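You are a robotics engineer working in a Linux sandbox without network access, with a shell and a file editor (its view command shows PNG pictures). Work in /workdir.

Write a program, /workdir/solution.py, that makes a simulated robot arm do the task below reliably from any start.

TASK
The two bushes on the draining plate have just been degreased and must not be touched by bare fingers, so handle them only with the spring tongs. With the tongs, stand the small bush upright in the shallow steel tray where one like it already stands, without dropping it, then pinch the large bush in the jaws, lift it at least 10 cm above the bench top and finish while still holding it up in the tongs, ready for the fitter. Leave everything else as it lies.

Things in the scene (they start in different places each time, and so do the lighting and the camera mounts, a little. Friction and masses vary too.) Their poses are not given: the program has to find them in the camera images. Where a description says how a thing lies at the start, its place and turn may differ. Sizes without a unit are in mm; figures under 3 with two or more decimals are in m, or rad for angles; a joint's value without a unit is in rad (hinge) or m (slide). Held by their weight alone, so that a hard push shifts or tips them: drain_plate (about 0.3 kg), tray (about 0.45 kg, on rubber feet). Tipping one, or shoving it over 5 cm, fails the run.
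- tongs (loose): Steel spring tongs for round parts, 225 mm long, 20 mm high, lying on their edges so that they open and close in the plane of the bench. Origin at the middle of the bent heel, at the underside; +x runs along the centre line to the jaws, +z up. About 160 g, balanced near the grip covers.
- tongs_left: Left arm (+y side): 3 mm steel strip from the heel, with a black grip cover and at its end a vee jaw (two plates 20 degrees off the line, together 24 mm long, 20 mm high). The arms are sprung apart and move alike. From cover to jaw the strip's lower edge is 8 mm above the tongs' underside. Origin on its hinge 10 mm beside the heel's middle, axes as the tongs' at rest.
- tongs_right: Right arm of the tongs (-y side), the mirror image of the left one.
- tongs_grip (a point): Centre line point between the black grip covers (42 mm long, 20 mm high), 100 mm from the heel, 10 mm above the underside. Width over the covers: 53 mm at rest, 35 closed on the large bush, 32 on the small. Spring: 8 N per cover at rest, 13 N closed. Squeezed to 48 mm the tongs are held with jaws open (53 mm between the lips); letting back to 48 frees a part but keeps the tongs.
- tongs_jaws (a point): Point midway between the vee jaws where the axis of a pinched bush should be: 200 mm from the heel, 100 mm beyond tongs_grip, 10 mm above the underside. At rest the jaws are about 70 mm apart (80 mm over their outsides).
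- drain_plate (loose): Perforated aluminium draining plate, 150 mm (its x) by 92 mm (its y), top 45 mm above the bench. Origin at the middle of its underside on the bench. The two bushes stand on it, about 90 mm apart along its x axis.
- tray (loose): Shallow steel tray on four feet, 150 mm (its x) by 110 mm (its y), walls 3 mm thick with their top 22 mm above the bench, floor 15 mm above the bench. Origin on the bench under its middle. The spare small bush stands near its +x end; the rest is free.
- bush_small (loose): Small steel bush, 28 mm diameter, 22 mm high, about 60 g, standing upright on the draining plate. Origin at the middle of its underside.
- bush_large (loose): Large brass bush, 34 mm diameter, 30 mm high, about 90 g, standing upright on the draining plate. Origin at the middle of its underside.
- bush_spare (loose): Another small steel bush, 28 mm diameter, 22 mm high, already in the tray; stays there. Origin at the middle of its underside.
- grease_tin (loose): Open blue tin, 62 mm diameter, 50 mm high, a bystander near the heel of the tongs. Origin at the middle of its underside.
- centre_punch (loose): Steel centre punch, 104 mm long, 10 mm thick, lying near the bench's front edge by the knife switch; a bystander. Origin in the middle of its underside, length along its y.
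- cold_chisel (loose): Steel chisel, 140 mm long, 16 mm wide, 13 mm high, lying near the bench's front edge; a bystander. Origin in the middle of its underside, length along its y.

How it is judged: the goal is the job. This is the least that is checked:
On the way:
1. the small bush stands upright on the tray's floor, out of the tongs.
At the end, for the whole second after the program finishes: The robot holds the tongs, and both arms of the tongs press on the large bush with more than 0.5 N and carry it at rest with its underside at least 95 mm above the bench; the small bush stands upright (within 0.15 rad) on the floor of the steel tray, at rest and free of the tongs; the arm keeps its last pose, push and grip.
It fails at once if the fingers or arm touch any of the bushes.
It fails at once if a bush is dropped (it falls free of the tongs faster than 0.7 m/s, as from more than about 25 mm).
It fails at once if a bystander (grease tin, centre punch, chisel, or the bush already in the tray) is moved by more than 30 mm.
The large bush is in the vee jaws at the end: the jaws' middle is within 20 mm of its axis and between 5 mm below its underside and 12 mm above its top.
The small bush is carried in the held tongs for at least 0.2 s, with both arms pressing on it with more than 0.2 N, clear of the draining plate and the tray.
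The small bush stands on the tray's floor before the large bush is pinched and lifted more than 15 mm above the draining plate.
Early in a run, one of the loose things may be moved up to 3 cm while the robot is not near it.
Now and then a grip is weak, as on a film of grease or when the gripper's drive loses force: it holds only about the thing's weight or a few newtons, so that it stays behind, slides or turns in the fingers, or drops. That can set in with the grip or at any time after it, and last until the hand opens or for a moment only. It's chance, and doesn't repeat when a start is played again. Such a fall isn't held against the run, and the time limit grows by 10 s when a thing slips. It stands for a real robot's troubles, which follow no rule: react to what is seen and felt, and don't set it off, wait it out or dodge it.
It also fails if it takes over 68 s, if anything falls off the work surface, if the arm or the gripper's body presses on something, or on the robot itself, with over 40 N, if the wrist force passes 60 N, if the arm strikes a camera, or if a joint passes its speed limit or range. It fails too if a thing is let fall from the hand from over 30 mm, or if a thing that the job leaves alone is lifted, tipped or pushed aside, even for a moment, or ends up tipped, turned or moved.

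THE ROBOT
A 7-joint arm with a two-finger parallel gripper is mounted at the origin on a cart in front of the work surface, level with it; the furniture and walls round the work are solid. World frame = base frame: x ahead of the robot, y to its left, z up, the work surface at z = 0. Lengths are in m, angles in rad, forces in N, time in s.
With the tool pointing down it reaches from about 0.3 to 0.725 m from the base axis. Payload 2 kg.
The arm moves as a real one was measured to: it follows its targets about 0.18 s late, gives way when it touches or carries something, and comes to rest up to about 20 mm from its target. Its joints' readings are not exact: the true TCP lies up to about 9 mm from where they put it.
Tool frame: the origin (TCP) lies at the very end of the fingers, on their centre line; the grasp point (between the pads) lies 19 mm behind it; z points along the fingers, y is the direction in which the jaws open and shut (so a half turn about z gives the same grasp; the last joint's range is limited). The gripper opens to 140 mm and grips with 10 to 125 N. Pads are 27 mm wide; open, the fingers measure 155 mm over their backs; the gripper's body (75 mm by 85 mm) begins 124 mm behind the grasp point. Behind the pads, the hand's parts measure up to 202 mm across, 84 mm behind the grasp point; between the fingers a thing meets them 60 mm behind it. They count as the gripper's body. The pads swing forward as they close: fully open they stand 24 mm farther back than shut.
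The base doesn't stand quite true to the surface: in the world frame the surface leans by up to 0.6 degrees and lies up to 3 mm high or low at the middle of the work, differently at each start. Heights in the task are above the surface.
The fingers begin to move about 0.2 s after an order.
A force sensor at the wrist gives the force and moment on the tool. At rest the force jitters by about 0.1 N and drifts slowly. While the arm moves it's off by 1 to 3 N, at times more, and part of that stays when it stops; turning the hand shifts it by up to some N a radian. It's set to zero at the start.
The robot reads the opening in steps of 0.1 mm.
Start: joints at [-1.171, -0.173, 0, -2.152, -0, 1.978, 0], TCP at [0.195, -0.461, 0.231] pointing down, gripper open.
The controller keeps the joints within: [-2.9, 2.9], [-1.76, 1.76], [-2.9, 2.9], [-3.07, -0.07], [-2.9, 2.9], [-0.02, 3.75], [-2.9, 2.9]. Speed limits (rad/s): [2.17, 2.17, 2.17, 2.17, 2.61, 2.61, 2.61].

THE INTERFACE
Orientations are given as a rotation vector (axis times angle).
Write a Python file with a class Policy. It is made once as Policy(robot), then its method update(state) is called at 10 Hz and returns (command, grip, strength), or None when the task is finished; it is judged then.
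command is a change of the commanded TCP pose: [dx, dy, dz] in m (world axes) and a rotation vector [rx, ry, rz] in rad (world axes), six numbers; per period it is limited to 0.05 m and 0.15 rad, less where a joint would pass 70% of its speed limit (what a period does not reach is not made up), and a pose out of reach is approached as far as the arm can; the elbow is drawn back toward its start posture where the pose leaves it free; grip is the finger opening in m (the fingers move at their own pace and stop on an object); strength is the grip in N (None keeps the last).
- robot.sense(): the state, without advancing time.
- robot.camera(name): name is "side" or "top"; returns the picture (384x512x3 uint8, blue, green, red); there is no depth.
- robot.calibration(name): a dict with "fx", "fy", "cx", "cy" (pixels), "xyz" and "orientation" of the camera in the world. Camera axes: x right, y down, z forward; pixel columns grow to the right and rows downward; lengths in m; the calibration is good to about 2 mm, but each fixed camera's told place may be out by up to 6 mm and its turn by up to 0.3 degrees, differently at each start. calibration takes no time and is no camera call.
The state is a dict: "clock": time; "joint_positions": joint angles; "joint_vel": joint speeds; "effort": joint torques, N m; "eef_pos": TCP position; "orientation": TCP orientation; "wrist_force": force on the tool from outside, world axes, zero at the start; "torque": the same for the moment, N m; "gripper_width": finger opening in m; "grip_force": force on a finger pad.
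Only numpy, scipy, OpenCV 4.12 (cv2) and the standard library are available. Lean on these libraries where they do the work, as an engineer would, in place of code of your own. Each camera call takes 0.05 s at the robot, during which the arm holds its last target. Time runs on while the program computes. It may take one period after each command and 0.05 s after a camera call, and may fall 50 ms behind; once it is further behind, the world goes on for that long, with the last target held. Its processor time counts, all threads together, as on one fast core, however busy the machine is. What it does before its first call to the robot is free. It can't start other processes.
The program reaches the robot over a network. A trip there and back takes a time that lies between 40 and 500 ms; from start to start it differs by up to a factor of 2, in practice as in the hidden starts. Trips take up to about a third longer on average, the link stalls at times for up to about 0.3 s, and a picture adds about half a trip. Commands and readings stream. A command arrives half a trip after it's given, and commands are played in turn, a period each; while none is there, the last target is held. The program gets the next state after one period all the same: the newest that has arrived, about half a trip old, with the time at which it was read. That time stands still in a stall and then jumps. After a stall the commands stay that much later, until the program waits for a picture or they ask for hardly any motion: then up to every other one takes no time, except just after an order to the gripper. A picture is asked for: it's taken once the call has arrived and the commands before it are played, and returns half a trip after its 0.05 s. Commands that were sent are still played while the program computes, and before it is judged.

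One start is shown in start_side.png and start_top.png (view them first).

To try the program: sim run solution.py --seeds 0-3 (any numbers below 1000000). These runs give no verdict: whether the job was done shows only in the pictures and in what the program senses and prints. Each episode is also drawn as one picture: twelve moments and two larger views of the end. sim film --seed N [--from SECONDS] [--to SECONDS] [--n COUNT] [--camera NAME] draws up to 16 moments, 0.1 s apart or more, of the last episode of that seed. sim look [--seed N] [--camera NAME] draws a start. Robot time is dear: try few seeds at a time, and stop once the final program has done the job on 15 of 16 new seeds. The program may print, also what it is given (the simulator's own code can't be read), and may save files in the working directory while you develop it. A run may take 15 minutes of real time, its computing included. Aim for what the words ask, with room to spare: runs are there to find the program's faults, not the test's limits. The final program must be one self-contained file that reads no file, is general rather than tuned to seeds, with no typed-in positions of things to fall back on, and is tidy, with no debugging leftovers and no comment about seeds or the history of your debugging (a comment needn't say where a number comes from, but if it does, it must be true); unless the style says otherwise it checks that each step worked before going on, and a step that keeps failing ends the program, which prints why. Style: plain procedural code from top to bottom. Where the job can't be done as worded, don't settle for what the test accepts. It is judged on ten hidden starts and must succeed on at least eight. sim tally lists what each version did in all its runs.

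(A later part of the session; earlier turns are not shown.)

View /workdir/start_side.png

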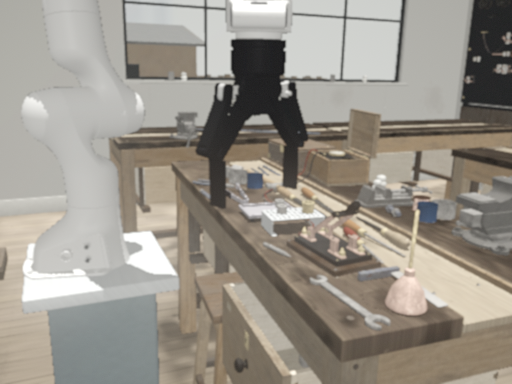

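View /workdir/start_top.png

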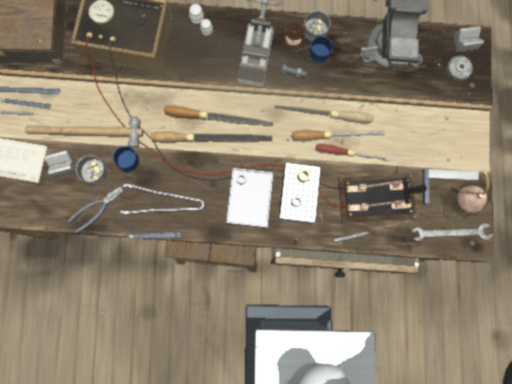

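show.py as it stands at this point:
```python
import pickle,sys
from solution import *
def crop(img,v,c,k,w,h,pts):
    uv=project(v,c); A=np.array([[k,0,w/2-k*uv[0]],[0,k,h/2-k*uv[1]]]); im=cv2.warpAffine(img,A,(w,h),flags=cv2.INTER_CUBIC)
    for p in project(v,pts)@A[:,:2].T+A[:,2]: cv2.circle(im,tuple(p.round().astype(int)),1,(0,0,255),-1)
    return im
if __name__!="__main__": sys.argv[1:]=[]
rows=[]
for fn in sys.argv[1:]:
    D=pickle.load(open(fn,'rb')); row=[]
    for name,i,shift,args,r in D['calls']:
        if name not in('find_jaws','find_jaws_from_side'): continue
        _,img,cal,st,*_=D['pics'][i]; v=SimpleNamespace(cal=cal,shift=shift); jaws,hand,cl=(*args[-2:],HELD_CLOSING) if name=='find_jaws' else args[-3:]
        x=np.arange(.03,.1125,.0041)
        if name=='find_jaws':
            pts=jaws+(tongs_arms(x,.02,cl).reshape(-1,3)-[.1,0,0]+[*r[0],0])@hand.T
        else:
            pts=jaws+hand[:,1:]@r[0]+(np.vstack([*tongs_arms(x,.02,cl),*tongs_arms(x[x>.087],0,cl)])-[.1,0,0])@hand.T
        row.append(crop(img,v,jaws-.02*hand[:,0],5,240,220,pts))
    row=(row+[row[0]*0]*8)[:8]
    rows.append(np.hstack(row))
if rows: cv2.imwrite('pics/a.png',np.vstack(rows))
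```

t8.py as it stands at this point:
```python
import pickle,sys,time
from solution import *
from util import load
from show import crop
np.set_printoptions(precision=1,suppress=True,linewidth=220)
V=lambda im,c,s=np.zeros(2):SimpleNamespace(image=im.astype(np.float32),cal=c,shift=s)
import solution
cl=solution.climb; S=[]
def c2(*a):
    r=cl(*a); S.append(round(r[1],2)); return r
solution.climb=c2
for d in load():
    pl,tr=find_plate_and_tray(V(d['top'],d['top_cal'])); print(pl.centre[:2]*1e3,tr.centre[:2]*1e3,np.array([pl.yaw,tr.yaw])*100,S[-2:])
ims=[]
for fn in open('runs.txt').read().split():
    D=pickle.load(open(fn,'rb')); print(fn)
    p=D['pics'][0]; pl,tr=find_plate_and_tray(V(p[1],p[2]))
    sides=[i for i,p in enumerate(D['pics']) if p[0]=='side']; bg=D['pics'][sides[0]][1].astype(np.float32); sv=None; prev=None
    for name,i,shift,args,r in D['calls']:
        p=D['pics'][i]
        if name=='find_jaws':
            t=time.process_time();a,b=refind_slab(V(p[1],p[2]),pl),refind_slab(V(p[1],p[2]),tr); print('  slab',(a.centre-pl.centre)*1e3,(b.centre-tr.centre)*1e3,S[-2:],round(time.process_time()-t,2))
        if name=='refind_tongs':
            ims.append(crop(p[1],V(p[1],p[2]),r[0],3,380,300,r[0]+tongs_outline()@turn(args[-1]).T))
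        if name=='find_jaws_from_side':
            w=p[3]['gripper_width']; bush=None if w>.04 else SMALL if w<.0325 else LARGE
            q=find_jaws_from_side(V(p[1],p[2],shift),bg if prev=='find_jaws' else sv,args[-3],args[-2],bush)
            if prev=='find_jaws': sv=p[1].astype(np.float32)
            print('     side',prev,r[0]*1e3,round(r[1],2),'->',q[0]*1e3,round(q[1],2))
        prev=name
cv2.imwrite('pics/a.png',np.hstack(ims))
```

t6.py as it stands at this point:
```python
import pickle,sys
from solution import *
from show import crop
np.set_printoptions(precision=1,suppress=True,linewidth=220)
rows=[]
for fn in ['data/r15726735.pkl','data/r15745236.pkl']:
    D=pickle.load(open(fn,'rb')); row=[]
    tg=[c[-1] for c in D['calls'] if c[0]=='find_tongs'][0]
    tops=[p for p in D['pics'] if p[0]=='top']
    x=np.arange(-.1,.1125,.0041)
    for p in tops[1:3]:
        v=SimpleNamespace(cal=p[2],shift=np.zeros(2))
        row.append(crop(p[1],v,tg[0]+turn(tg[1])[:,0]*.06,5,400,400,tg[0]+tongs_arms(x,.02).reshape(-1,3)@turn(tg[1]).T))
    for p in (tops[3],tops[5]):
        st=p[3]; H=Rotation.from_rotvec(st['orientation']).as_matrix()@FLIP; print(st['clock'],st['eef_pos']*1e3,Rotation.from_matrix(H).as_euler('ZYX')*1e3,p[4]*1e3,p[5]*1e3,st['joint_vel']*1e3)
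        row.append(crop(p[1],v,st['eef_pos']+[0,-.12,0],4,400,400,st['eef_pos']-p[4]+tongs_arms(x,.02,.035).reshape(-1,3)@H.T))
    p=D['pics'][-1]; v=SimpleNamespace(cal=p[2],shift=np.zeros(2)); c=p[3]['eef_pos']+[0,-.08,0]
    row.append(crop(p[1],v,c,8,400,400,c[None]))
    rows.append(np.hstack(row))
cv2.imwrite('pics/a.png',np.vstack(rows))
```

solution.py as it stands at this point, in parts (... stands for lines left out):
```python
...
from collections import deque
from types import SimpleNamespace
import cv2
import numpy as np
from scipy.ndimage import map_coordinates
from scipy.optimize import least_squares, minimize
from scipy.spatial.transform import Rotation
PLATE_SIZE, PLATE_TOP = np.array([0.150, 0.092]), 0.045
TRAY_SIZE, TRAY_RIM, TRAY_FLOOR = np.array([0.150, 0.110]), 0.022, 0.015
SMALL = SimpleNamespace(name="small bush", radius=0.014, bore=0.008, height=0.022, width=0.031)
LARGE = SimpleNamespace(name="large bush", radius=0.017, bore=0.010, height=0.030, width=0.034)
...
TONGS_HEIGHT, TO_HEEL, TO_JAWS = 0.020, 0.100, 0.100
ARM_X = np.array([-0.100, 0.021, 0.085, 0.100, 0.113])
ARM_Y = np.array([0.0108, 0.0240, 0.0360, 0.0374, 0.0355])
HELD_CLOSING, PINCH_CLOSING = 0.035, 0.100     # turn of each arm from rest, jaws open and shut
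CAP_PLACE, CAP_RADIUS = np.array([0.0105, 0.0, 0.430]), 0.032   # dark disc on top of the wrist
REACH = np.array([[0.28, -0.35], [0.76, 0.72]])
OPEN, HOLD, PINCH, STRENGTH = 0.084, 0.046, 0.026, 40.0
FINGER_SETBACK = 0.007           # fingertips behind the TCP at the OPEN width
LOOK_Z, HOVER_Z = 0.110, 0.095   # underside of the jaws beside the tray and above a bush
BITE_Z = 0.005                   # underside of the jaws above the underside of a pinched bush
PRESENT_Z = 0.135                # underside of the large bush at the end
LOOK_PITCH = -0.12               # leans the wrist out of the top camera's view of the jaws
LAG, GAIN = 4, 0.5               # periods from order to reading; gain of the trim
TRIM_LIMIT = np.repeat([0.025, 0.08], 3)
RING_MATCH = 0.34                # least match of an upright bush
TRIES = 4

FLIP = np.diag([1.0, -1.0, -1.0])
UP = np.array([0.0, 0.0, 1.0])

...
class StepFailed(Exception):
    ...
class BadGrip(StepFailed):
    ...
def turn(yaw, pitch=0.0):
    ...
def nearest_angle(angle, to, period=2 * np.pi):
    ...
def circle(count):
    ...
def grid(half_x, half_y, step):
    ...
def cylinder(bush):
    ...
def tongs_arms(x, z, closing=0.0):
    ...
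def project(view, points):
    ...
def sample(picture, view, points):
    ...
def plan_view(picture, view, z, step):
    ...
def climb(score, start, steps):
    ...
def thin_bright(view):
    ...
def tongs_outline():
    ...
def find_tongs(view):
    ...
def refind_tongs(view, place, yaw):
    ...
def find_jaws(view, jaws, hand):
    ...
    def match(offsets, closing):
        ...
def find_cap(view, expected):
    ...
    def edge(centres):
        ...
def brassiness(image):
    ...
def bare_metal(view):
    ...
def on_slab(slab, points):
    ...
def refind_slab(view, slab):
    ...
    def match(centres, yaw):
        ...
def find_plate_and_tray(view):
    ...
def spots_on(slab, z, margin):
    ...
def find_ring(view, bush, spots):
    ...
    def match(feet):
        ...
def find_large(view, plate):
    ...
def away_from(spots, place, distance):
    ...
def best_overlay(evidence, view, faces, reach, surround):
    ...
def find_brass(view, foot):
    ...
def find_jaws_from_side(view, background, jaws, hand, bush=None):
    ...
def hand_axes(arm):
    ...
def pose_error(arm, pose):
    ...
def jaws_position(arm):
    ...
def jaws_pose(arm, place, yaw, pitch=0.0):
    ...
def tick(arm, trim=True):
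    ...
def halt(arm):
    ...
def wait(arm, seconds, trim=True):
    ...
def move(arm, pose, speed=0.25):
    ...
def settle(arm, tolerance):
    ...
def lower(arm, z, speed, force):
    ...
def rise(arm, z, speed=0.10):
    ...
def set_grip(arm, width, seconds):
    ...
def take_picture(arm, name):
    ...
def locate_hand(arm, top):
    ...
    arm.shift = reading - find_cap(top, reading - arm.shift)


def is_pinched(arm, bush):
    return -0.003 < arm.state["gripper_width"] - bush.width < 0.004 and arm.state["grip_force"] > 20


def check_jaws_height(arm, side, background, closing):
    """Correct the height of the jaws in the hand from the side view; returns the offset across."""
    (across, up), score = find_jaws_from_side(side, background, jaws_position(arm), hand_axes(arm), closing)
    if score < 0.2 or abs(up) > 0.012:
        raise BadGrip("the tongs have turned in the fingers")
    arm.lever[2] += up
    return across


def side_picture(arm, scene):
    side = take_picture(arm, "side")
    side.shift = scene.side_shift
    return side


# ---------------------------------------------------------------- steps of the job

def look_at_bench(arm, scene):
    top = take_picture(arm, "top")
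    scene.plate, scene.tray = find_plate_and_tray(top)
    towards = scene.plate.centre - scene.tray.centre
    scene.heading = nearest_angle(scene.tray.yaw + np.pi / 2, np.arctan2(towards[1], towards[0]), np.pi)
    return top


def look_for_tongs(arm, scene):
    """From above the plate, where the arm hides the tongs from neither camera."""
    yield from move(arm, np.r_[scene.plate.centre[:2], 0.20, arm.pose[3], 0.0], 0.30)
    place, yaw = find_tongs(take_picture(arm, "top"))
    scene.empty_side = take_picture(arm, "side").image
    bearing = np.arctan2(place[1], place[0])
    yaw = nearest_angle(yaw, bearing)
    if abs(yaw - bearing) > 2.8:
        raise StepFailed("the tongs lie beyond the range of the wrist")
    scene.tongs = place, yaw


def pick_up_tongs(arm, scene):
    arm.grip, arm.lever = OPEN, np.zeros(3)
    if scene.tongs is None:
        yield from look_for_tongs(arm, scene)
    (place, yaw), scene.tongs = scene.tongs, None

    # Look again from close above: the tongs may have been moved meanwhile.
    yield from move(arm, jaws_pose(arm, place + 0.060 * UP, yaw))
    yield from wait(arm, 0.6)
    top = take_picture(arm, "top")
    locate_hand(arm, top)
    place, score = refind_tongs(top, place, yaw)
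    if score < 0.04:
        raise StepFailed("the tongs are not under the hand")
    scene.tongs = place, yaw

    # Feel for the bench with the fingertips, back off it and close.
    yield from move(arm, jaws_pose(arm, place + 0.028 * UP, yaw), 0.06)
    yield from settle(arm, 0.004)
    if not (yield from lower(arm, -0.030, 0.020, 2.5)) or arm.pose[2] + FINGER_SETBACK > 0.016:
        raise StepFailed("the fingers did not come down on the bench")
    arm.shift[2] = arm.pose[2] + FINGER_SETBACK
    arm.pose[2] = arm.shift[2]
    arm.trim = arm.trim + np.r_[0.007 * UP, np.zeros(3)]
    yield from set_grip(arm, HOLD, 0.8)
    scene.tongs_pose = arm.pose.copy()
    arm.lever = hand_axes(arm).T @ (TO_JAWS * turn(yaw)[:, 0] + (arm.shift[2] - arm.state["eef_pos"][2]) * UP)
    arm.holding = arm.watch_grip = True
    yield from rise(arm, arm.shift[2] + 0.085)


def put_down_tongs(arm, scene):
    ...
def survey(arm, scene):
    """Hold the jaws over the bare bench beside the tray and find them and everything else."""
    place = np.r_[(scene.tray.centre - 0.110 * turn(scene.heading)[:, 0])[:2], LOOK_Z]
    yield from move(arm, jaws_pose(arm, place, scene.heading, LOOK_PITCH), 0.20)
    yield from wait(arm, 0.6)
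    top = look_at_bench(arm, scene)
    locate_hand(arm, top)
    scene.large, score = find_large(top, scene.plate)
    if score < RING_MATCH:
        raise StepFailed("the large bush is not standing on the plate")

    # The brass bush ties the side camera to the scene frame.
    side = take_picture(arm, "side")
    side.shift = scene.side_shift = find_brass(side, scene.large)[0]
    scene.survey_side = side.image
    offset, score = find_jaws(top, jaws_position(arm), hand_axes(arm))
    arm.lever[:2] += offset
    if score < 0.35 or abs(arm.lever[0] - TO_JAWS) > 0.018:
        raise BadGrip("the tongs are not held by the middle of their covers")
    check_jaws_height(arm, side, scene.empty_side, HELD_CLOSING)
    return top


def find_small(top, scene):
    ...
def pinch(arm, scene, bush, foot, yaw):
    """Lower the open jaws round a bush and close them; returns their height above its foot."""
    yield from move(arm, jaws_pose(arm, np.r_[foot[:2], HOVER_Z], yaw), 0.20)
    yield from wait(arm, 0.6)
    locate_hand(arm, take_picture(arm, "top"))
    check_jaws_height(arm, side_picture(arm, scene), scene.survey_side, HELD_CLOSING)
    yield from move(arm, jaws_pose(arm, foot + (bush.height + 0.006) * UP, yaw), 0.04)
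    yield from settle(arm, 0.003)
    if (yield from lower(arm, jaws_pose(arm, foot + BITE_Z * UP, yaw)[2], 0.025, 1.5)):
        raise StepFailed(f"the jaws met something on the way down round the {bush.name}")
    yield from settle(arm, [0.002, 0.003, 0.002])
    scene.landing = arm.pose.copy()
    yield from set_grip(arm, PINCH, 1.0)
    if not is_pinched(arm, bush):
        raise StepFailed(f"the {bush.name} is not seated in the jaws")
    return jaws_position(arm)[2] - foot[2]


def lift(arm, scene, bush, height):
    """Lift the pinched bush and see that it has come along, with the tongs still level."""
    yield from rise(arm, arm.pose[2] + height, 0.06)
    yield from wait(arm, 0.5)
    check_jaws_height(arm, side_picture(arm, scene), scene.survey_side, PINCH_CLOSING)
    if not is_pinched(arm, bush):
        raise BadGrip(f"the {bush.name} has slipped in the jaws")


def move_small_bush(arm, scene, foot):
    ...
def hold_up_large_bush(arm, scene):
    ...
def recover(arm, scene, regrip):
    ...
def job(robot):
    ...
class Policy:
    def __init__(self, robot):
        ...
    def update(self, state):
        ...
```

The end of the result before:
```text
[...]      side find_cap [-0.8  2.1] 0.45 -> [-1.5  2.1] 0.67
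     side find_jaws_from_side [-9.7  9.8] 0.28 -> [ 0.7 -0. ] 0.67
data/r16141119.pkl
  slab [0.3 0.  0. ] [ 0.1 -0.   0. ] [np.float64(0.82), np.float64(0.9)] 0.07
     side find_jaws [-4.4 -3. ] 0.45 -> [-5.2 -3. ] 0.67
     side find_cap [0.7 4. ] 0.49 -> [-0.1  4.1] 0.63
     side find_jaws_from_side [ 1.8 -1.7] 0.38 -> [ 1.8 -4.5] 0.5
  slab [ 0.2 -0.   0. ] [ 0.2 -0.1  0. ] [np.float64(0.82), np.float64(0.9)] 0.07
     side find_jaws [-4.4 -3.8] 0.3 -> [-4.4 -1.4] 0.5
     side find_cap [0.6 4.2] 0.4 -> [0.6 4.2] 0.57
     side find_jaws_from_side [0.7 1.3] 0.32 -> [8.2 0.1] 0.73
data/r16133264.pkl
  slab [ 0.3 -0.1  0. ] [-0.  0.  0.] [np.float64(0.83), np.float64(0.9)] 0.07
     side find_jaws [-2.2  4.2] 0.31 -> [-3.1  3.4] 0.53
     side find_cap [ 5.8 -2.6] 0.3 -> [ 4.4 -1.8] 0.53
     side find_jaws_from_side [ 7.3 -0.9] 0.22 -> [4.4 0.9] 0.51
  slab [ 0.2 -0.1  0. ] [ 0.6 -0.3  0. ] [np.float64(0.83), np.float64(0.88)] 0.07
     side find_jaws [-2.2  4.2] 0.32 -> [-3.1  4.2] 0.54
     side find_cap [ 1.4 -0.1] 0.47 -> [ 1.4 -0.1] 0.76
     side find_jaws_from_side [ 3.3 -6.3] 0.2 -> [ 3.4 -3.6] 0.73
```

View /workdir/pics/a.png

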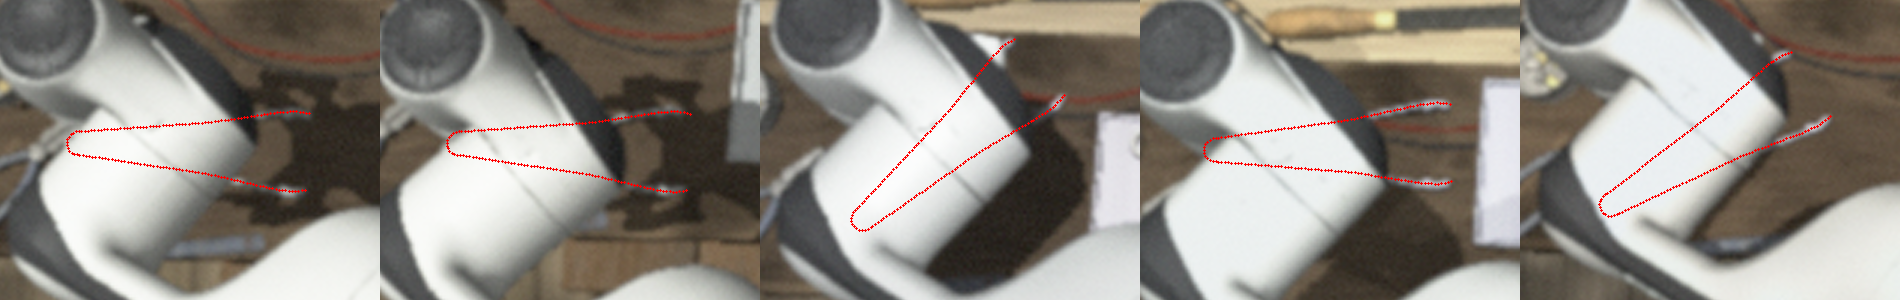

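```bash
cd /workdir; python3 - <<'E'
s=open('solution.py').read()
def between(a,b,new):
    global s
    i=s.index(a); j=s.index(b,i); s=s[:i]+new+s[j:]
def rep(a,b):
    global s
    assert a in s,a
    s=s.replace(a,b)
between('def check_jaws_height(','def side_picture(','''def check_jaws_level(arm, side, background, bush=None):
    """See that the tongs have not turned; returns the jaws' offset (across, up) in the side view."""
    offset, score = find_jaws_from_side(side, background, jaws_position(arm), hand_axes(arm), bush)
    if score < 0.3 or abs(offset[1]) > 0.013:
        raise BadGrip("the tongs have turned in the fingers")
    return offset


''')
between('def look_at_bench(','def look_for_tongs(','''def look_at_bench(arm, scene):
    top = take_picture(arm, "top")
    if scene.plate is None:
        scene.plate, scene.tray = find_plate_and_tray(top)
    else:
        scene.plate, scene.tray = refind_slab(top, scene.plate), refind_slab(top, scene.tray)
    towards = scene.plate.centre - scene.tray.centre
    scene.heading = nearest_angle(scene.tray.yaw + np.pi / 2, np.arctan2(towards[1], towards[0]), np.pi)
    return top


''')
rep("    check_jaws_height(arm, side, scene.empty_side, HELD_CLOSING)\n","    check_jaws_level(arm, side, scene.empty_side)\n")
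rep("    check_jaws_height(arm, side_picture(arm, scene), scene.survey_side, HELD_CLOSING)\n","    arm.lever[2] += check_jaws_level(arm, side_picture(arm, scene), scene.survey_side)[1]\n")
rep("    check_jaws_height(arm, side_picture(arm, scene), scene.survey_side, PINCH_CLOSING)\n","    check_jaws_level(arm, side_picture(arm, scene), scene.survey_side, bush)\n")
rep("place + 0.060 * UP, yaw))","place + 0.060 * UP, yaw, TONGS_LEAN * np.sign(np.sin(yaw))))")
rep("LOOK_PITCH = -0.12               # leans the wrist out of the top camera's view of the jaws","TONGS_LEAN, JAWS_LEAN = 0.20, -0.12    # lean the wrist out of the top camera's line of sight")
rep("LOOK_PITCH","JAWS_LEAN")
rep("np.repeat([0.025, 0.08], 3)","np.repeat([0.035, 0.12], 3)")
open('solution.py','w').write(s)
t=open('show.py').read()
t=t.replace("jaws,hand,cl=(*args[-2:],HELD_CLOSING) if name=='find_jaws' else args[-3:]","jaws,hand,cl=(*args[-2:],HELD_CLOSING) if name=='find_jaws' else (*args[-3:-1],HELD_CLOSING if args[-1] is None else PINCH_CLOSING)")
t=t.replace("        if name not in(","        if name=='refind_tongs':\n            p=D['pics'][i]; row.append(crop(p[1],SimpleNamespace(cal=p[2],shift=shift),r[0],2,220,200,r[0]+tongs_outline()[::3]@turn(args[-1]).T))\n        if name not in(").replace("5,240,220","5,220,200").replace("*8)[:8]","*9)[:9]")
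open('show.py','w').write(t)
E
cat > go.sh <<'E'
cat solution.py dbg_tail.py > dbg.py; sim run dbg.py --seeds $1 > out.txt; grep -o 'data/r.*pkl' out.txt >> runs2.txt; cat out.txt >> all.txt; python3 show.py $(grep -o 'data/r.*pkl' out.txt)
E
sh go.sh 2,6,10,12 || true; cat out.txt
```

View /workdir/pics/a.png

```text
seed 2: ran (43.13 s, 0.68 s of it while the program computed)
  peaks (forces smoothed over 0.04 s; joint_speed as a share of its limit): {'wrist_N': 7.26, 'joint_speed': 0.52}
  printed:
      2.5 find_tongs [494.  441.3   0. ] 4.64
      5.6 find_cap d[-0.8 -7.5] shift[0.8 7.5 0. ]
      5.6 refind_tongs [ 0.  -1.5  0. ] 0.246
      9.0 lower 1.9s True jaws [491.9 437.5  -2.3] w84.0 f2.2 dF [ 2.1 -2.2  4.2]
      10.3 set_grip 1.3s None jaws [496.8 442.8   1.4] w46.4 f10.4 dF [-0.3  0.1 -3.1]
      13.0 find_cap d[-2.2  1.3] shift[3.  6.2 4.7]
      13.2 find_brass [-1.2 -1.2] 0.069
      13.2 find_jaws [4.3 0. ] 0.49 lever[100.   -0.4  -0.4]
      13.2 find_jaws_from_side [-3.2  4.3] 0.72
      13.2 find_ring small bush [494.3   2.4  45. ] 0.57
      13.2 find_ring small bush [568.  210.2  15. ] 0.36
      15.9 find_cap d[-4.   5.8] shift[7.  0.5 4.7]
      16.1 find_jaws_from_side [0.7 2.7] 0.77
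      19.0 lower 1.3s False jaws [494.8   3.1  50.6] w46.4 f10.1 dF [-0.6 -0.3  0.1]
      20.6 set_grip 1.5s None jaws [494.7   4.1  50.1] w31.0 f40.8 dF [ 0.2  0.2 -0.4]
      22.4 find_jaws_from_side [ 2.6 -3.5] 0.83
      27.3 lower 1.6s True jaws [502.8 195.5  21.4] w31.0 f40.8 dF [ 0.  -0.5  1.1]
      28.6 set_grip 1.3s None jaws [503.1 195.4  20.4] w46.1 f10.2 dF [ 0.   0.5 -0.4]
      31.2 find_cap d[ 4.3 -5.7] shift[2.7 6.2 4.7]
      31.4 find_brass [-1.5 -1.2] 0.068
      31.4 find_jaws [ 1.5 -0.2] 0.48 lever[104.3  -0.4   2.4]
      31.4 find_jaws_from_side [-2.6 -1.4] 0.84
      31.4 find_ring small bush [531.5 -19.   45. ] 0.28
      31.4 find_ring small bush [510.1 190.6  15. ] 0.47
      34.1 find_cap d[-4.5  3.3] shift[7.2 3.  4.7]
      34.2 find_jaws_from_side [ 4.2 -1.1] 0.85
      37.1 lower 1.7s False jaws [441.   38.   49.7] w46.1 f10.2 dF [ 0.   0.4 -0.1]
      38.7 set_grip 1.5s None jaws [441.3  38.2  49.3] w33.9 f39.6 dF [ 0.2 -0.   0.4]
      41.3 find_jaws_from_side [ 2.  -2.9] 0.75
    Done: the small bush is in the tray and the large one is held up.
    data/r16357390.pkl
    END w33.9 f39.5
seed 6: ran (44.83 s, 0.64 s of it while the program computed)
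  peaks (forces smoothed over 0.04 s; joint_speed as a share of its limit): {'wrist_N': 6.36, 'joint_speed': 0.54}
  printed:
      2.6 find_tongs [504.4 464.8   0. ] 5.52
      5.7 find_cap d[ -4.2 -12.5] shift[ 4.2 12.5  0. ]
      5.7 refind_tongs [24. -3.  0.] 0.242
      9.2 lower 1.8s True jaws [529.9 463.9  -1.1] w84.0 f5.1 dF [ 0.3 -3.3  7.8]
      10.5 set_grip 1.3s None jaws [532.8 466.2   1.6] w46.4 f9.9 dF [-0.7  2.8 -7.1]
      13.7 find_cap d[-3.5  3.8] shift[7.7 8.7 5.9]
      13.9 find_brass [ 0.  -2.8] 0.085
      13.9 find_jaws [ 4.  -0.4] 0.70 lever[100.   -0.   -1.6]
      13.9 find_jaws_from_side [ 0.9 -0.9] 0.61
      13.9 find_ring small bush [519.1  48.   45. ] 0.52
      13.9 find_ring small bush [582.4 278.4  15. ] 0.51
      16.7 find_cap d[-3.2  6.3] shift[11.   2.5  5.9]
      16.9 find_jaws_from_side [2.1 2.1] 0.66
      20.5 lower 1.4s False jaws [520.9  47.6  48.1] w46.4 f9.8 dF [-0.   0.   0.1]
      22.1 set_grip 1.5s None jaws [521.6  47.9  48.1] w31.0 f40.6 dF [-0.   0.1 -0.2]
      23.8 find_jaws_from_side [ 3.5 -2.3] 0.70
      28.9 lower 1.7s True jaws [518.9 261.6  17.9] w31.0 f40.7 dF [ 0.7 -0.4  1.6]
      30.1 set_grip 1.3s None jaws [518.2 262.2  17.4] w46.1 f9.8 dF [-0.4  0.1 -0.8]
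      32.9 find_cap d[ 4.3 -5.5] shift[6.7 8.  5.9]
      33.1 find_brass [-0.2 -2.8] 0.080
      33.1 find_jaws [ 0.6 -0.9] 0.68 lever[104.   -0.5   0.5]
      33.1 find_jaws_from_side [ 1.7 -3.5] 0.63
      33.1 find_ring small bush [531.1   7.4  45. ] 0.31
      33.1 find_ring small bush [523.1 256.9  15. ] 0.57
      35.7 find_cap d[-4.2  3. ] shift[11.   5.   5.9]
      35.9 find_jaws_from_side [ 6.1 -2. ] 0.61
      38.8 lower 1.7s False jaws [464.4  80.1  50.5] w46.1 f9.9 dF [0.1 0.2 0. ]
      40.4 set_grip 1.5s None jaws [464.2  80.6  50.1] w33.8 f39.7 dF [ 0.4 -0.5  0.2]
      43.0 find_jaws_from_side [9. 7.] 0.53
    Done: the small bush is in the tray and the large one is held up.
    data/r16358168.pkl
    END w33.8 f39.6
seed 10: stopped at 68.00 s: out of time (68.0 s, 0.44 s of it while the program computed)
  peaks (forces smoothed over 0.04 s; joint_speed as a share of its limit): {'wrist_N': 8.22, 'joint_speed': 0.59}
  printed:
      2.7 find_tongs [530.1 371.8   0. ] 2.13
      7.3 find_cap d[ -6.  -10.5] shift[ 6.  10.5  0. ]
      7.3 refind_tongs [  7.5 -21.    0. ] 0.231
      10.4 lower 1.9s True jaws [537.5 351.5  -2.2] w84.0 f2.3 dF [1.  2.3 5.4]
      11.7 set_grip 1.3s None jaws [541.2 353.4   1.3] w46.4 f9.2 dF [-0.4 -2.5 -4. ]
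      17.7 find_cap d[-0.8  2. ] shift[6.8 8.5 4.8]
      17.9 find_brass [-1.2 -1.8] 0.054
      17.9 find_jaws [-21.9  -3.8] 0.70 lever[100.    0.   -1.4]
    At 17.9 s: the tongs are not held by the middle of their covers.
      25.6 lower 1.5s False jaws [498.5 420.7   0. ] w46.4 f9.0 dF [0.3 0.5 3.4]
      26.6 set_grip 0.9s None jaws [500.5 420.   -0.3] w84.0 f0.0 dF [-0.4 -0.7 -1.4]
      28.8 find_cap d[ 0.  -1.5] shift[ 6.8 10.   4.8]
      28.8 refind_tongs [3. 3. 0.] 0.191
      32.4 lower 2.1s True jaws [541.1 354.1  -6.9] w84.0 f5.1 dF [0.7 2.5 8.5]
      33.7 set_grip 1.3s None jaws [544.4 356.4   1. ] w46.4 f9.4 dF [-0.4 -2.1 -9.8]
      39.7 find_cap d[0.  1.3] shift[6.8 8.7 4.8]
      39.9 find_brass [-1.  -1.8] 0.055
      39.9 find_jaws [-24.   -6.9] 0.62 lever[100.    0.1  -1. ]
    At 39.9 s: the tongs are not held by the middle of their covers.
      47.8 lower 1.5s False jaws [505.9 422.5  -0.1] w46.4 f9.2 dF [0.2 0.1 3.4]
      48.7 set_grip 0.9s None jaws [508.3 422.   -0.2] w84.0 f0.0 dF [ 0.  -0.4 -1.5]
      50.9 find_cap d[-0.2 -0.7] shift[7.  9.5 4.8]
      50.9 refind_tongs [3. 0. 0.] 0.166
      54.4 lower 2.1s True jaws [544.1 354.   -7. ] w84.0 f2.7 dF [0.4 2.4 4.6]
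      55.7 set_grip 1.3s None jaws [547.5 356.5   1.6] w46.4 f9.4 dF [-0.5 -1.8 -6.4]
      61.7 find_cap d[-0.2  0.8] shift[7.2 8.7 4.8]
      61.8 find_brass [-1.  -1.8] 0.054
      61.8 find_jaws [-23.6  -6.4] 0.67 lever[100.    0.1  -1.6]
    At 61.8 s: the tongs are not held by the middle of their covers.
    data/r16374777.pkl
seed 12: ran (42.52 s, 0.7 s of it while the program computed)
  peaks (forces smoothed over 0.04 s; joint_speed as a share of its limit): {'wrist_N': 4.17, 'joint_speed': 0.45}
  printed:
      2.6 find_tongs [453.1 416.6   0. ] 4.85
      5.6 find_cap d[-3.7 -8. ] shift[3.7 8.  0. ]
      5.6 refind_tongs [0. 0. 0.] 0.261
      8.9 lower 1.7s True jaws [451.3 414.5   0.6] w84.0 f2.7 dF [ 1.2 -0.5  4.4]
      10.2 set_grip 1.3s None jaws [456.1 420.6   2.1] w46.4 f10.3 dF [-1.1  0.9 -6.4]
      12.8 find_cap d[-3.2  2. ] shift[7.  6.  7.6]
      13.1 find_brass [-2.2 -0.8] 0.058
      13.1 find_jaws [ 5.9 -2.5] 0.72 lever[100.   -0.1  -0.9]
      13.1 find_jaws_from_side [-1.8 -4.7] 0.63
      13.1 find_ring small bush [474.8  36.8  45. ] 0.50
      13.1 find_ring small bush [555.6 170.2  15. ] 0.53
      15.6 find_cap d[-5.5  5.5] shift[12.5  0.5  7.6]
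      15.7 find_jaws_from_side [ 8.2 -2.1] 0.78
      18.3 lower 1.4s False jaws [475.5  37.2  51.2] w46.4 f10.3 dF [-0.1 -0.3 -0.2]
      19.9 set_grip 1.5s None jaws [475.9  37.5  50.3] w30.7 f40.4 dF [-0.2  0.4 -0.1]
      21.4 find_jaws_from_side [ 9.1 -2.4] 0.72
      26.6 lower 1.9s True jaws [487.  191.   18.4] w30.7 f40.3 dF [ 0.4 -0.2  0.8]
      27.8 set_grip 1.3s None jaws [487.4 190.6  17.2] w46.1 f10.4 dF [-0.6  0.  -0.9]
      30.5 find_cap d[ 5. -5.] shift[7.5 5.5 7.6]
      30.7 find_brass [-2.2 -0.8] 0.057
      30.7 find_jaws [2.  1.8] 0.76 lever[106.   -2.6  -3. ]
      30.7 find_jaws_from_side [-0.8  0. ] 0.66
      30.7 find_ring small bush [565.4  -7.1  45. ] 0.30
      30.7 find_ring small bush [496.5 186.9  15. ] 0.50
      33.1 find_cap d[-5.2  5.5] shift[12.7 -0.   7.6]
      33.2 find_jaws_from_side [4.4 1.1] 0.70
      36.5 lower 1.7s False jaws [539.5  36.8  50.5] w46.1 f10.4 dF [-0.4 -0.2  0.2]
      38.2 set_grip 1.5s None jaws [539.7  37.1  49.3] w33.5 f39.3 dF [ 0.2  0.1 -0. ]
      40.7 find_jaws_from_side [11.2 -0.7] 0.74
    Done: the small bush is in the tray and the large one is held up.
    data/r16341674.pkl
    END w33.5 f39.3
seed 2 drawn, picture: /workdir/pics/film_25_2.png
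seed 6 drawn, picture: /workdir/pics/film_25_6.png
seed 10 drawn, picture: /workdir/pics/film_25_10.png
seed 12 drawn, picture: /workdir/pics/film_25_12.png
4 run
```

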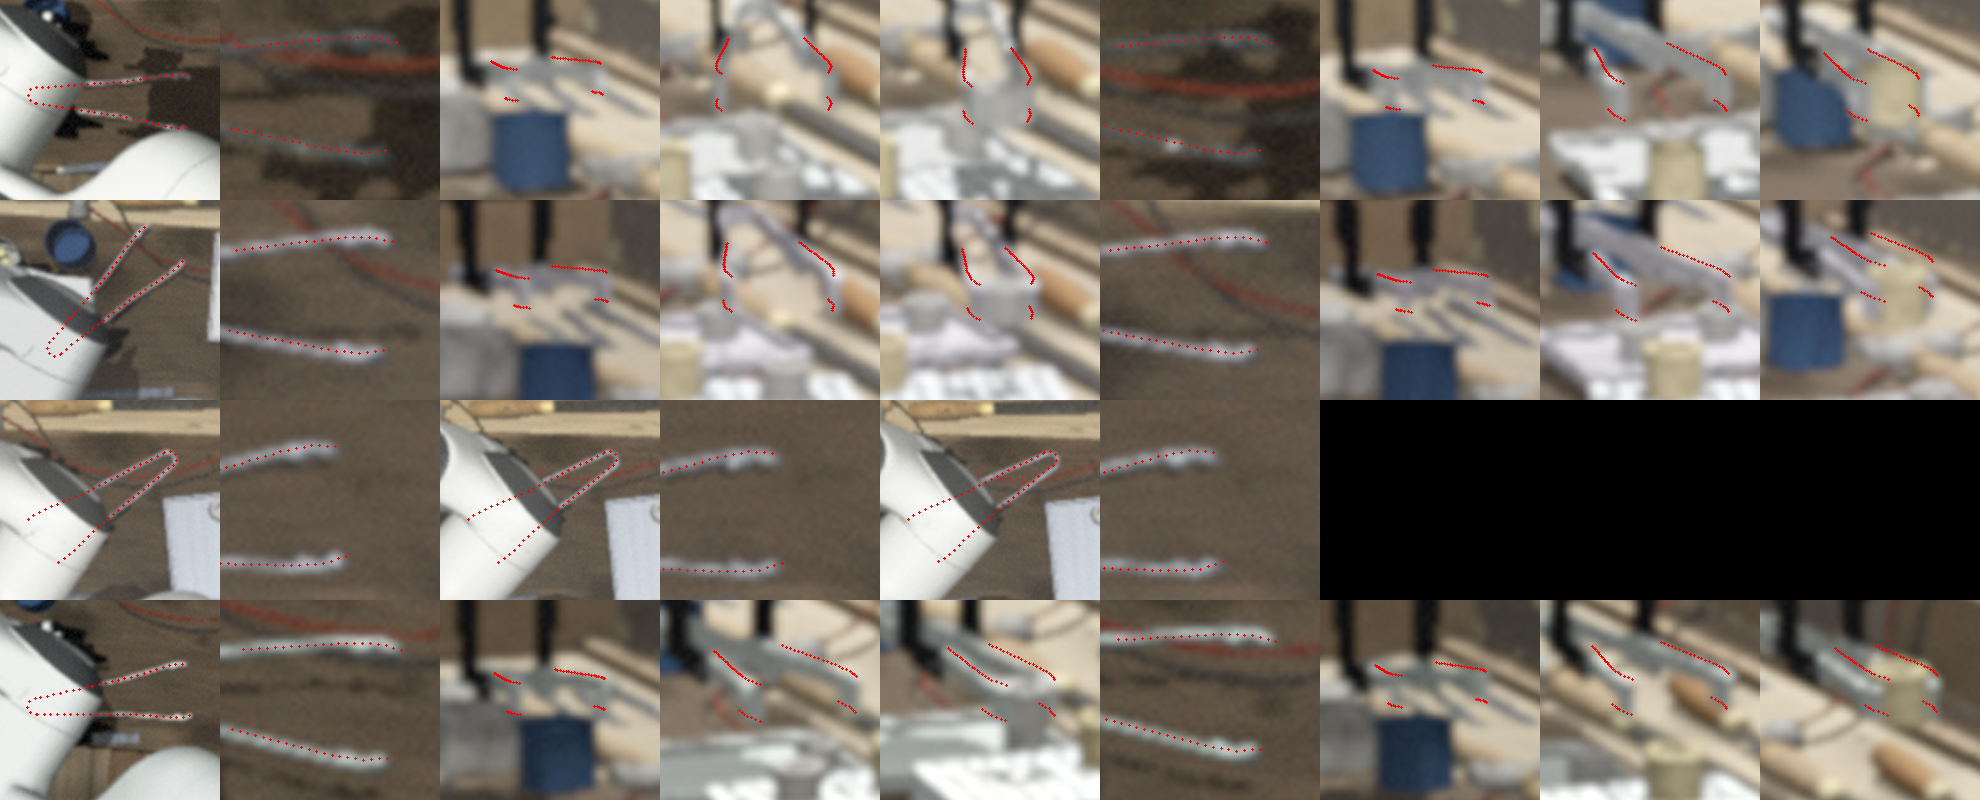

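```bash
cd /workdir; cat > cal.py <<'E'
import pickle,sys
from solution import *
np.set_printoptions(precision=1,suppress=True,linewidth=220)
runs=[]
for fn in ['data/r15726735.pkl','data/r15745236.pkl']+open('runs.txt').read().split()+open('runs2.txt').read().split():
    D=pickle.load(open(fn,'rb')); caps=[];jaws=[];sd=[]
    sz=D['pics'][-1][4][2]; prev=None
    for name,i,shift,args,r in D['calls']:
        p=D['pics'][i]; st=p[3]; v=SimpleNamespace(cal=p[2],shift=shift); H=Rotation.from_rotvec(st['orientation']).as_matrix()@FLIP
        if name=='find_cap': caps.append((v,st['eef_pos'],H@turn(st['joint_positions'][6]),project(v,r)))
        if name=='find_jaws':
            j=args[-2]+H[:,:2]@r[0]; jaws.append((j,st['eef_pos'],H))
    runs.append((fn,caps,jaws,sz))
def res(x,show=False,wj=1):
    out=[]
    for k,(fn,caps,jaws,sz) in enumerate(runs):
        s=np.r_[x[3+2*k:5+2*k],sz]
        a=[(project(v,P-s+W@x[:3])-uv)*1.65 for v,P,W,uv in caps]
        b=[(j-(P-s))@H[:,1]*1e3 for j,P,H in jaws]
        if show: print(fn,s*1e3,np.ravel(a),np.array(b),np.array([(j-(P-s))@H[:,0]*1e3 for j,P,H in jaws]))
        out+=list(np.ravel(a))+[wj*q for q in b]+list(s[:2]*1e3/6)
    return np.array(out)
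for wj in(0,.4):
    o=least_squares(res,np.r_[0,0,.43,np.zeros(2*len(runs))],kwargs=dict(wj=wj)); print(o.x[:3]*1e3,o.fun.std()); res(o.x,True)
E
python3 cal.py
```

```text
[ -1.4  -1.7 426.8] 0.842890070575762
data/r15726735.pkl [-5.6 -2.   7.1] [-0.2 -1.3 -0.6 -0.2 -0.1  1.3 -1.3  0.2  2.2  0.2] [-6.6 -7.6] [105.3 108.5]
data/r15745236.pkl [ 3.8 -6.7  2.5] [-0.7 -1.4 -0.7 -0.2  1.3  0.8 -1.  -0.4  1.2  0.9] [-8.1 -7.7] [ 89.2 108.3]
data/r16134276.pkl [-5.3 -1.8  4.5] [ 0.  -0.3  1.1 -0.3  0.7  3.1 -3.6 -0.3  1.6 -0.1  0.4 -1.4] [ -7.6  -6.9 -15.2] [107.8 110.7 109.2]
data/r16133288.pkl [-0.7  1.5  2.2] [-1.5 -0.3 -0.6 -0.4  1.3  0.1 -0.2  0.3  0.8  0.1] [-9.5 -9.2] [109.5 109.9]
data/r16141119.pkl [ 4.4 -2.4  5.6] [ 0.1 -1.1 -0.8  1.2  1.3 -0.8 -1.8  1.5  1.3 -1.1] [-8.7 -8.1] [108.3 108.1]
data/r16133264.pkl [-0.  -0.9  5. ] [-1.2 -0.4 -0.9  1.7  1.3 -0.9 -0.4  0.3  1.1 -0.9] [-7.9 -8.5] [109.9 109. ]
data/r16357390.pkl [-5.4 -3.6  4.7] [ 1.9  0.6  0.1  0.2 -0.5  0.   0.   0.6 -1.2 -1.1] [-7.4 -8.2] [114.8 115.5]
data/r16358168.pkl [-0.8 -1.9  5.9] [ 0.3  0.  -0.2 -0.2  0.1  0.3  0.5  0.6 -0.6 -0.7] [-8.1 -9. ] [113.5 113.9]
data/r16374777.pkl [-0.5 -1.8  4.8] [ 0.5  0.3  0.6 -0.  -1.   0.2  0.2  0.1 -0.5 -0.1  0.2 -0.4] [-10.9 -13.8 -14.1] [88.  85.8 86.2]
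data/r16341674.pkl [-0.7 -4.7  7.6] [ 1.4  1.7 -0.7  0.7 -0.1 -1.4 -0.2  0.3 -0.2 -1.1] [-8.  -8.4] [118.1 117.7]
[  5.7  -5.7 419.2] 1.2139738589895097
data/r15726735.pkl [ 0.4 -2.8  7.1] [-1.6 -1.4 -0.4 -0.2  0.8  1.8 -1.   0.3  2.2 -0.4] [-0.6 -1.6] [106.5 109.7]
data/r15745236.pkl [ 9.8 -7.8  2.5] [-2.1 -1.4 -0.4  0.   1.5  0.5 -0.7 -0.2  1.8  1.3] [-2.1 -1.7] [ 90.4 109.3]
data/r16134276.pkl [ 0.1 -4.3  4.5] [-2.6 -0.6  0.4 -0.3  1.6  3.7 -0.8  2.2  2.7 -0.3 -1.5 -2.2] [-2.  -1.4 -9.7] [109.7 108.6 111.3]
data/r16133288.pkl [5.2 0.3 2.2] [-2.9 -0.1 -0.3 -0.2  2.1  0.8 -0.   0.6  0.9 -0.2] [-3.4 -3.2] [110.2 110.6]
data/r16141119.pkl [10.4 -3.6  5.6] [-1.4 -1.1 -0.3  1.6  1.3 -1.3 -1.3  1.9  1.7 -0.8] [-2.6 -2.1] [109.1 108.9]
data/r16133264.pkl [ 5.9 -2.   5. ] [-2.5 -0.2 -0.6  1.9  1.9 -0.6 -0.2  0.6  1.3 -1.3] [-1.9 -2.5] [110.4 109.4]
data/r16357390.pkl [ 0.3 -5.2  4.7] [ 1.5  1.   0.3  0.5 -0.1  0.3  0.2  1.  -1.7 -1.8] [-1.6 -2.4] [115.9 116.4]
data/r16358168.pkl [ 5.3 -3.3  5.9] [-1.5 -0.7  0.6  0.3  0.6  0.9  1.1  1.3 -0.8 -1. ] [-2.1 -2.9] [114.7 115.1]
data/r16374777.pkl [ 6.7 -2.6  4.8] [-0.2  0.7  0.9  0.6 -1.   0.3  0.6  0.8 -0.5  0.1  0.6  0.4] [-3.8 -6.7 -7. ] [89.4 87.1 87.5]
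data/r16341674.pkl [ 5.1 -6.   7.6] [ 0.4  1.5 -0.4  0.9 -0.1 -1.6 -0.   0.7  0.2 -0.7] [-2.2 -2.6] [118.9 118.4]
```

```bash
cd /workdir; cat > cal2.py <<'E'
import pickle,sys
from solution import *
np.set_printoptions(precision=1,suppress=True,linewidth=220)
def unproj(v,uv,z):
    R=Rotation.from_rotvec(v.cal['orientation']).as_matrix(); d=R@np.r_[(uv-[v.cal['cx'],v.cal['cy']])/v.cal['fx'],1]
    return v.cal['xyz']+d*(z-v.cal['xyz'][2])/d[2]
runs=[(fn,pickle.load(open(fn,'rb'))) for fn in open('runs.txt').read().split()[1:]+open('runs2.txt').read().split()]
Hof=lambda st:Rotation.from_rotvec(st['orientation']).as_matrix()@FLIP
def replay(C):
    O={k:[] for k in('lat','along','hover','lift','pl_al','pl_ac')}
    for fn,D in runs:
        sz=D['pics'][-1][4][2]; prev=None; tongs=None; nsurv=0; first=False
        for name,i,shift,args,r in D['calls']:
            p=D['pics'][i]; st=p[3]; v=SimpleNamespace(cal=p[2],shift=shift); H=Hof(st); P=st['eef_pos']
            if name=='find_cap':
                rd=P+H@turn(st['joint_positions'][6])@C; s=rd-unproj(v,project(v,r),rd[2]-sz)
            if name=='refind_tongs':
                l=next(l for l in D['log'] if l['clock']>st['clock'] and l['gripper_width']<.047)
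                exp=(r[0]+.1*turn(args[-1])[:,0]-(l['eef_pos']-s))@Hof(l)[:,0]; first=True
            if name=='find_jaws':
                j=args[-2]+H[:,:2]@r[0]; lever=(j-P+s)@H; O['lat'].append(lever[1]); nsurv+=1
                if first: O['along'].append(lever[0]-exp); first=False
                rel=None
            if name=='find_jaws_from_side' and prev!='find_jaws':
                k=-4 if 0 else -3
                meas=args[-3]+H[:,1:]@r[0]; est=P-s+H@lever; est[2]=meas[2]
                J=(project(v,est+.01*H.T[1:])-project(v,est))/.01
                O['hover' if prev=='find_cap' else 'lift'].append(np.linalg.solve(J.T,project(v,meas)-project(v,est))[0])
                if prev!='find_cap' and nsurv==1:
                    l=next((l for l in D['log'] if l['clock']>st['clock'] and l['grip']>.027),None)
                    if l: keep=(l['eef_pos']-s+Hof(l)@lever,Hof(l))
            if name=='find_ring' and nsurv==2 and r[0][2]<.02 and r[1]>.35 and np.linalg.norm((r[0]-keep[0])[:2])<.02:
                d=(r[0]-keep[0])@keep[1]; O['pl_al'].append(d[0]); O['pl_ac'].append(d[1])
            prev=name
    return {k:np.array(v)*1e3 for k,v in O.items()}
if __name__=='__main__':
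  for C in([0,0,430],[-1.4,-1.7,426.8],[5,-7,427],[5,-7,420],[3,-9,427],[5,-7,412]):
    print(C)
    for k,v in replay(np.array(C)/1e3).items(): print('   %6s %.1f %.1f'%(k,v.mean(),v.std()),v)
E
python3 cal2.py
```

```text
[0, 0, 430]
      lat -9.4 1.8 [ -8.8  -9.3  -9.4  -9.3  -9.6  -8.6  -7.   -8.3  -7.2  -9.  -10.5 -13.4 -13.3  -8.3  -8.2]
    along -3.1 7.8 [  5.1  -2.    3.9  -1.8   6.2 -10.4 -15.  -14.6   0.4]
    hover 1.9 1.8 [ 0.2  1.   3.3  2.8  5.6  2.4 -1.3  1.9  0.2  3.5  1.9  1.2]
     lift 2.7 4.0 [ 2.7 -7.9  4.4  3.   7.1  4.3  0.5 -0.3  1.6  6.4  2.6  7.7]
    pl_al 1.3 2.1 [ 5.4  1.6 -0.1 -0.1  1.9 -0.9]
    pl_ac 3.2 2.7 [-1.7  6.   3.5  4.4  1.1  5.9]
[-1.4, -1.7, 426.8]
      lat -9.9 1.8 [ -9.1  -9.6 -10.   -9.8  -9.8  -8.9  -7.6  -8.9  -7.9  -9.7 -11.  -13.9 -13.8  -8.9  -8.8]
    along -0.6 5.6 [ 6.7 -1.5  5.  -2.   7.  -3.9 -8.7 -8.3  0.3]
    hover 0.3 1.5 [-1.8 -0.8  0.2  0.9  3.4  0.8 -2.   0.9 -0.5  2.3  0.2 -0.6]
     lift 1.0 3.9 [ 0.6 -9.7  1.3  1.   4.9  2.8 -0.2 -1.3  0.9  5.2  0.8  5.8]
    pl_al -0.3 2.0 [ 3.6 -0.2 -1.7 -1.7  0.2 -2.3]
    pl_ac 2.0 3.0 [-3.3  5.2  2.1  3.2 -0.1  5. ]
[5, -7, 427]
      lat -1.6 1.7 [-0.9 -1.4 -1.7 -1.6 -1.7 -0.7  0.6 -0.6  0.4 -1.4 -2.6 -5.6 -5.5 -0.6 -0.6]
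    along -1.0 2.7 [ 0.7 -1.4  0.5 -0.5  3.1 -1.8 -5.5 -5.1  0.9]
    hover 1.5 1.9 [-0.7  0.6  3.5  2.2  5.   2.  -1.8  1.7 -0.3  3.3  1.5  0.6]
     lift 2.3 4.0 [ 1.8 -8.3  4.6  2.4  6.6  3.9  0.  -0.5  1.1  6.2  2.2  7.2]
    pl_al 3.7 2.3 [8.5 3.6 2.6 2.5 4.2 1.1]
    pl_ac 1.6 3.1 [-4.   4.8  1.8  2.6 -0.7  4.8]
[5, -7, 420]
      lat -3.4 1.6 [-2.5 -3.1 -3.7 -3.5 -3.2 -2.3 -1.4 -2.7 -1.6 -3.6 -4.  -7.  -6.9 -2.6 -2.6]
    along 1.4 2.0 [ 3.8 -0.1  2.8 -1.4  4.4  3.6 -0.5 -0.1  0.5]
    hover 0.2 1.7 [-2.7 -0.7  0.9  0.5  3.1  1.  -2.2  1.3 -0.8  2.6  0.2 -1. ]
     lift 0.9 3.9 [-0.3 -9.7  1.9  0.6  4.6  2.9 -0.4 -0.9  0.5  5.4  0.8  5.5]
    pl_al 0.2 2.2 [ 4.7 -0.2 -0.8 -1.1  0.4 -2.1]
    pl_ac 1.4 3.4 [-4.7  5.3  1.4  2.4 -0.9  4.9]
[3, -9, 427]
      lat -1.5 1.8 [-0.6 -1.1 -1.6 -1.4 -1.3 -0.4  0.8 -0.4  0.5 -1.3 -2.7 -5.7 -5.6 -0.4 -0.4]
    along 0.8 1.6 [ 1.2 -1.6  0.6 -0.3  3.4  3.3 -0.5 -0.1  1.1]
    hover 0.1 1.6 [-2.2 -0.9  1.   0.7  3.3  0.6 -2.5  0.6 -0.9  2.3  0.1 -0.8]
     lift 0.9 3.9 [ 0.3 -9.8  2.1  0.9  4.9  2.5 -0.7 -1.6  0.5  5.1  0.8  5.7]
    pl_al 3.6 2.3 [8.3 3.4 2.5 2.3 4.  1. ]
    pl_ac 0.1 3.2 [-5.6  3.4  0.4  1.2 -2.1  3.6]
[5, -7, 412]
      lat -5.4 1.4 [-4.3 -5.  -5.9 -5.7 -5.  -4.2 -3.7 -5.1 -4.  -6.1 -5.5 -8.6 -8.5 -4.8 -5. ]
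    along 4.3 3.6 [ 7.3  1.5  5.5 -2.4  5.9  9.7  5.2  5.6 -0. ]
    hover -1.3 1.8 [-4.9 -2.3 -2.1 -1.5  0.8 -0.2 -2.7  0.9 -1.5  1.7 -1.4 -2.9]
     lift -0.7 3.8 [ -2.6 -11.3  -1.1  -1.5   2.2   1.7  -0.9  -1.4  -0.2   4.5  -0.8   3.5]
    pl_al -3.9 2.0 [ 0.4 -4.5 -4.8 -5.1 -3.9 -5.7]
    pl_ac 1.3 3.9 [-5.5  6.   0.9  2.1 -1.1  5.1]
```

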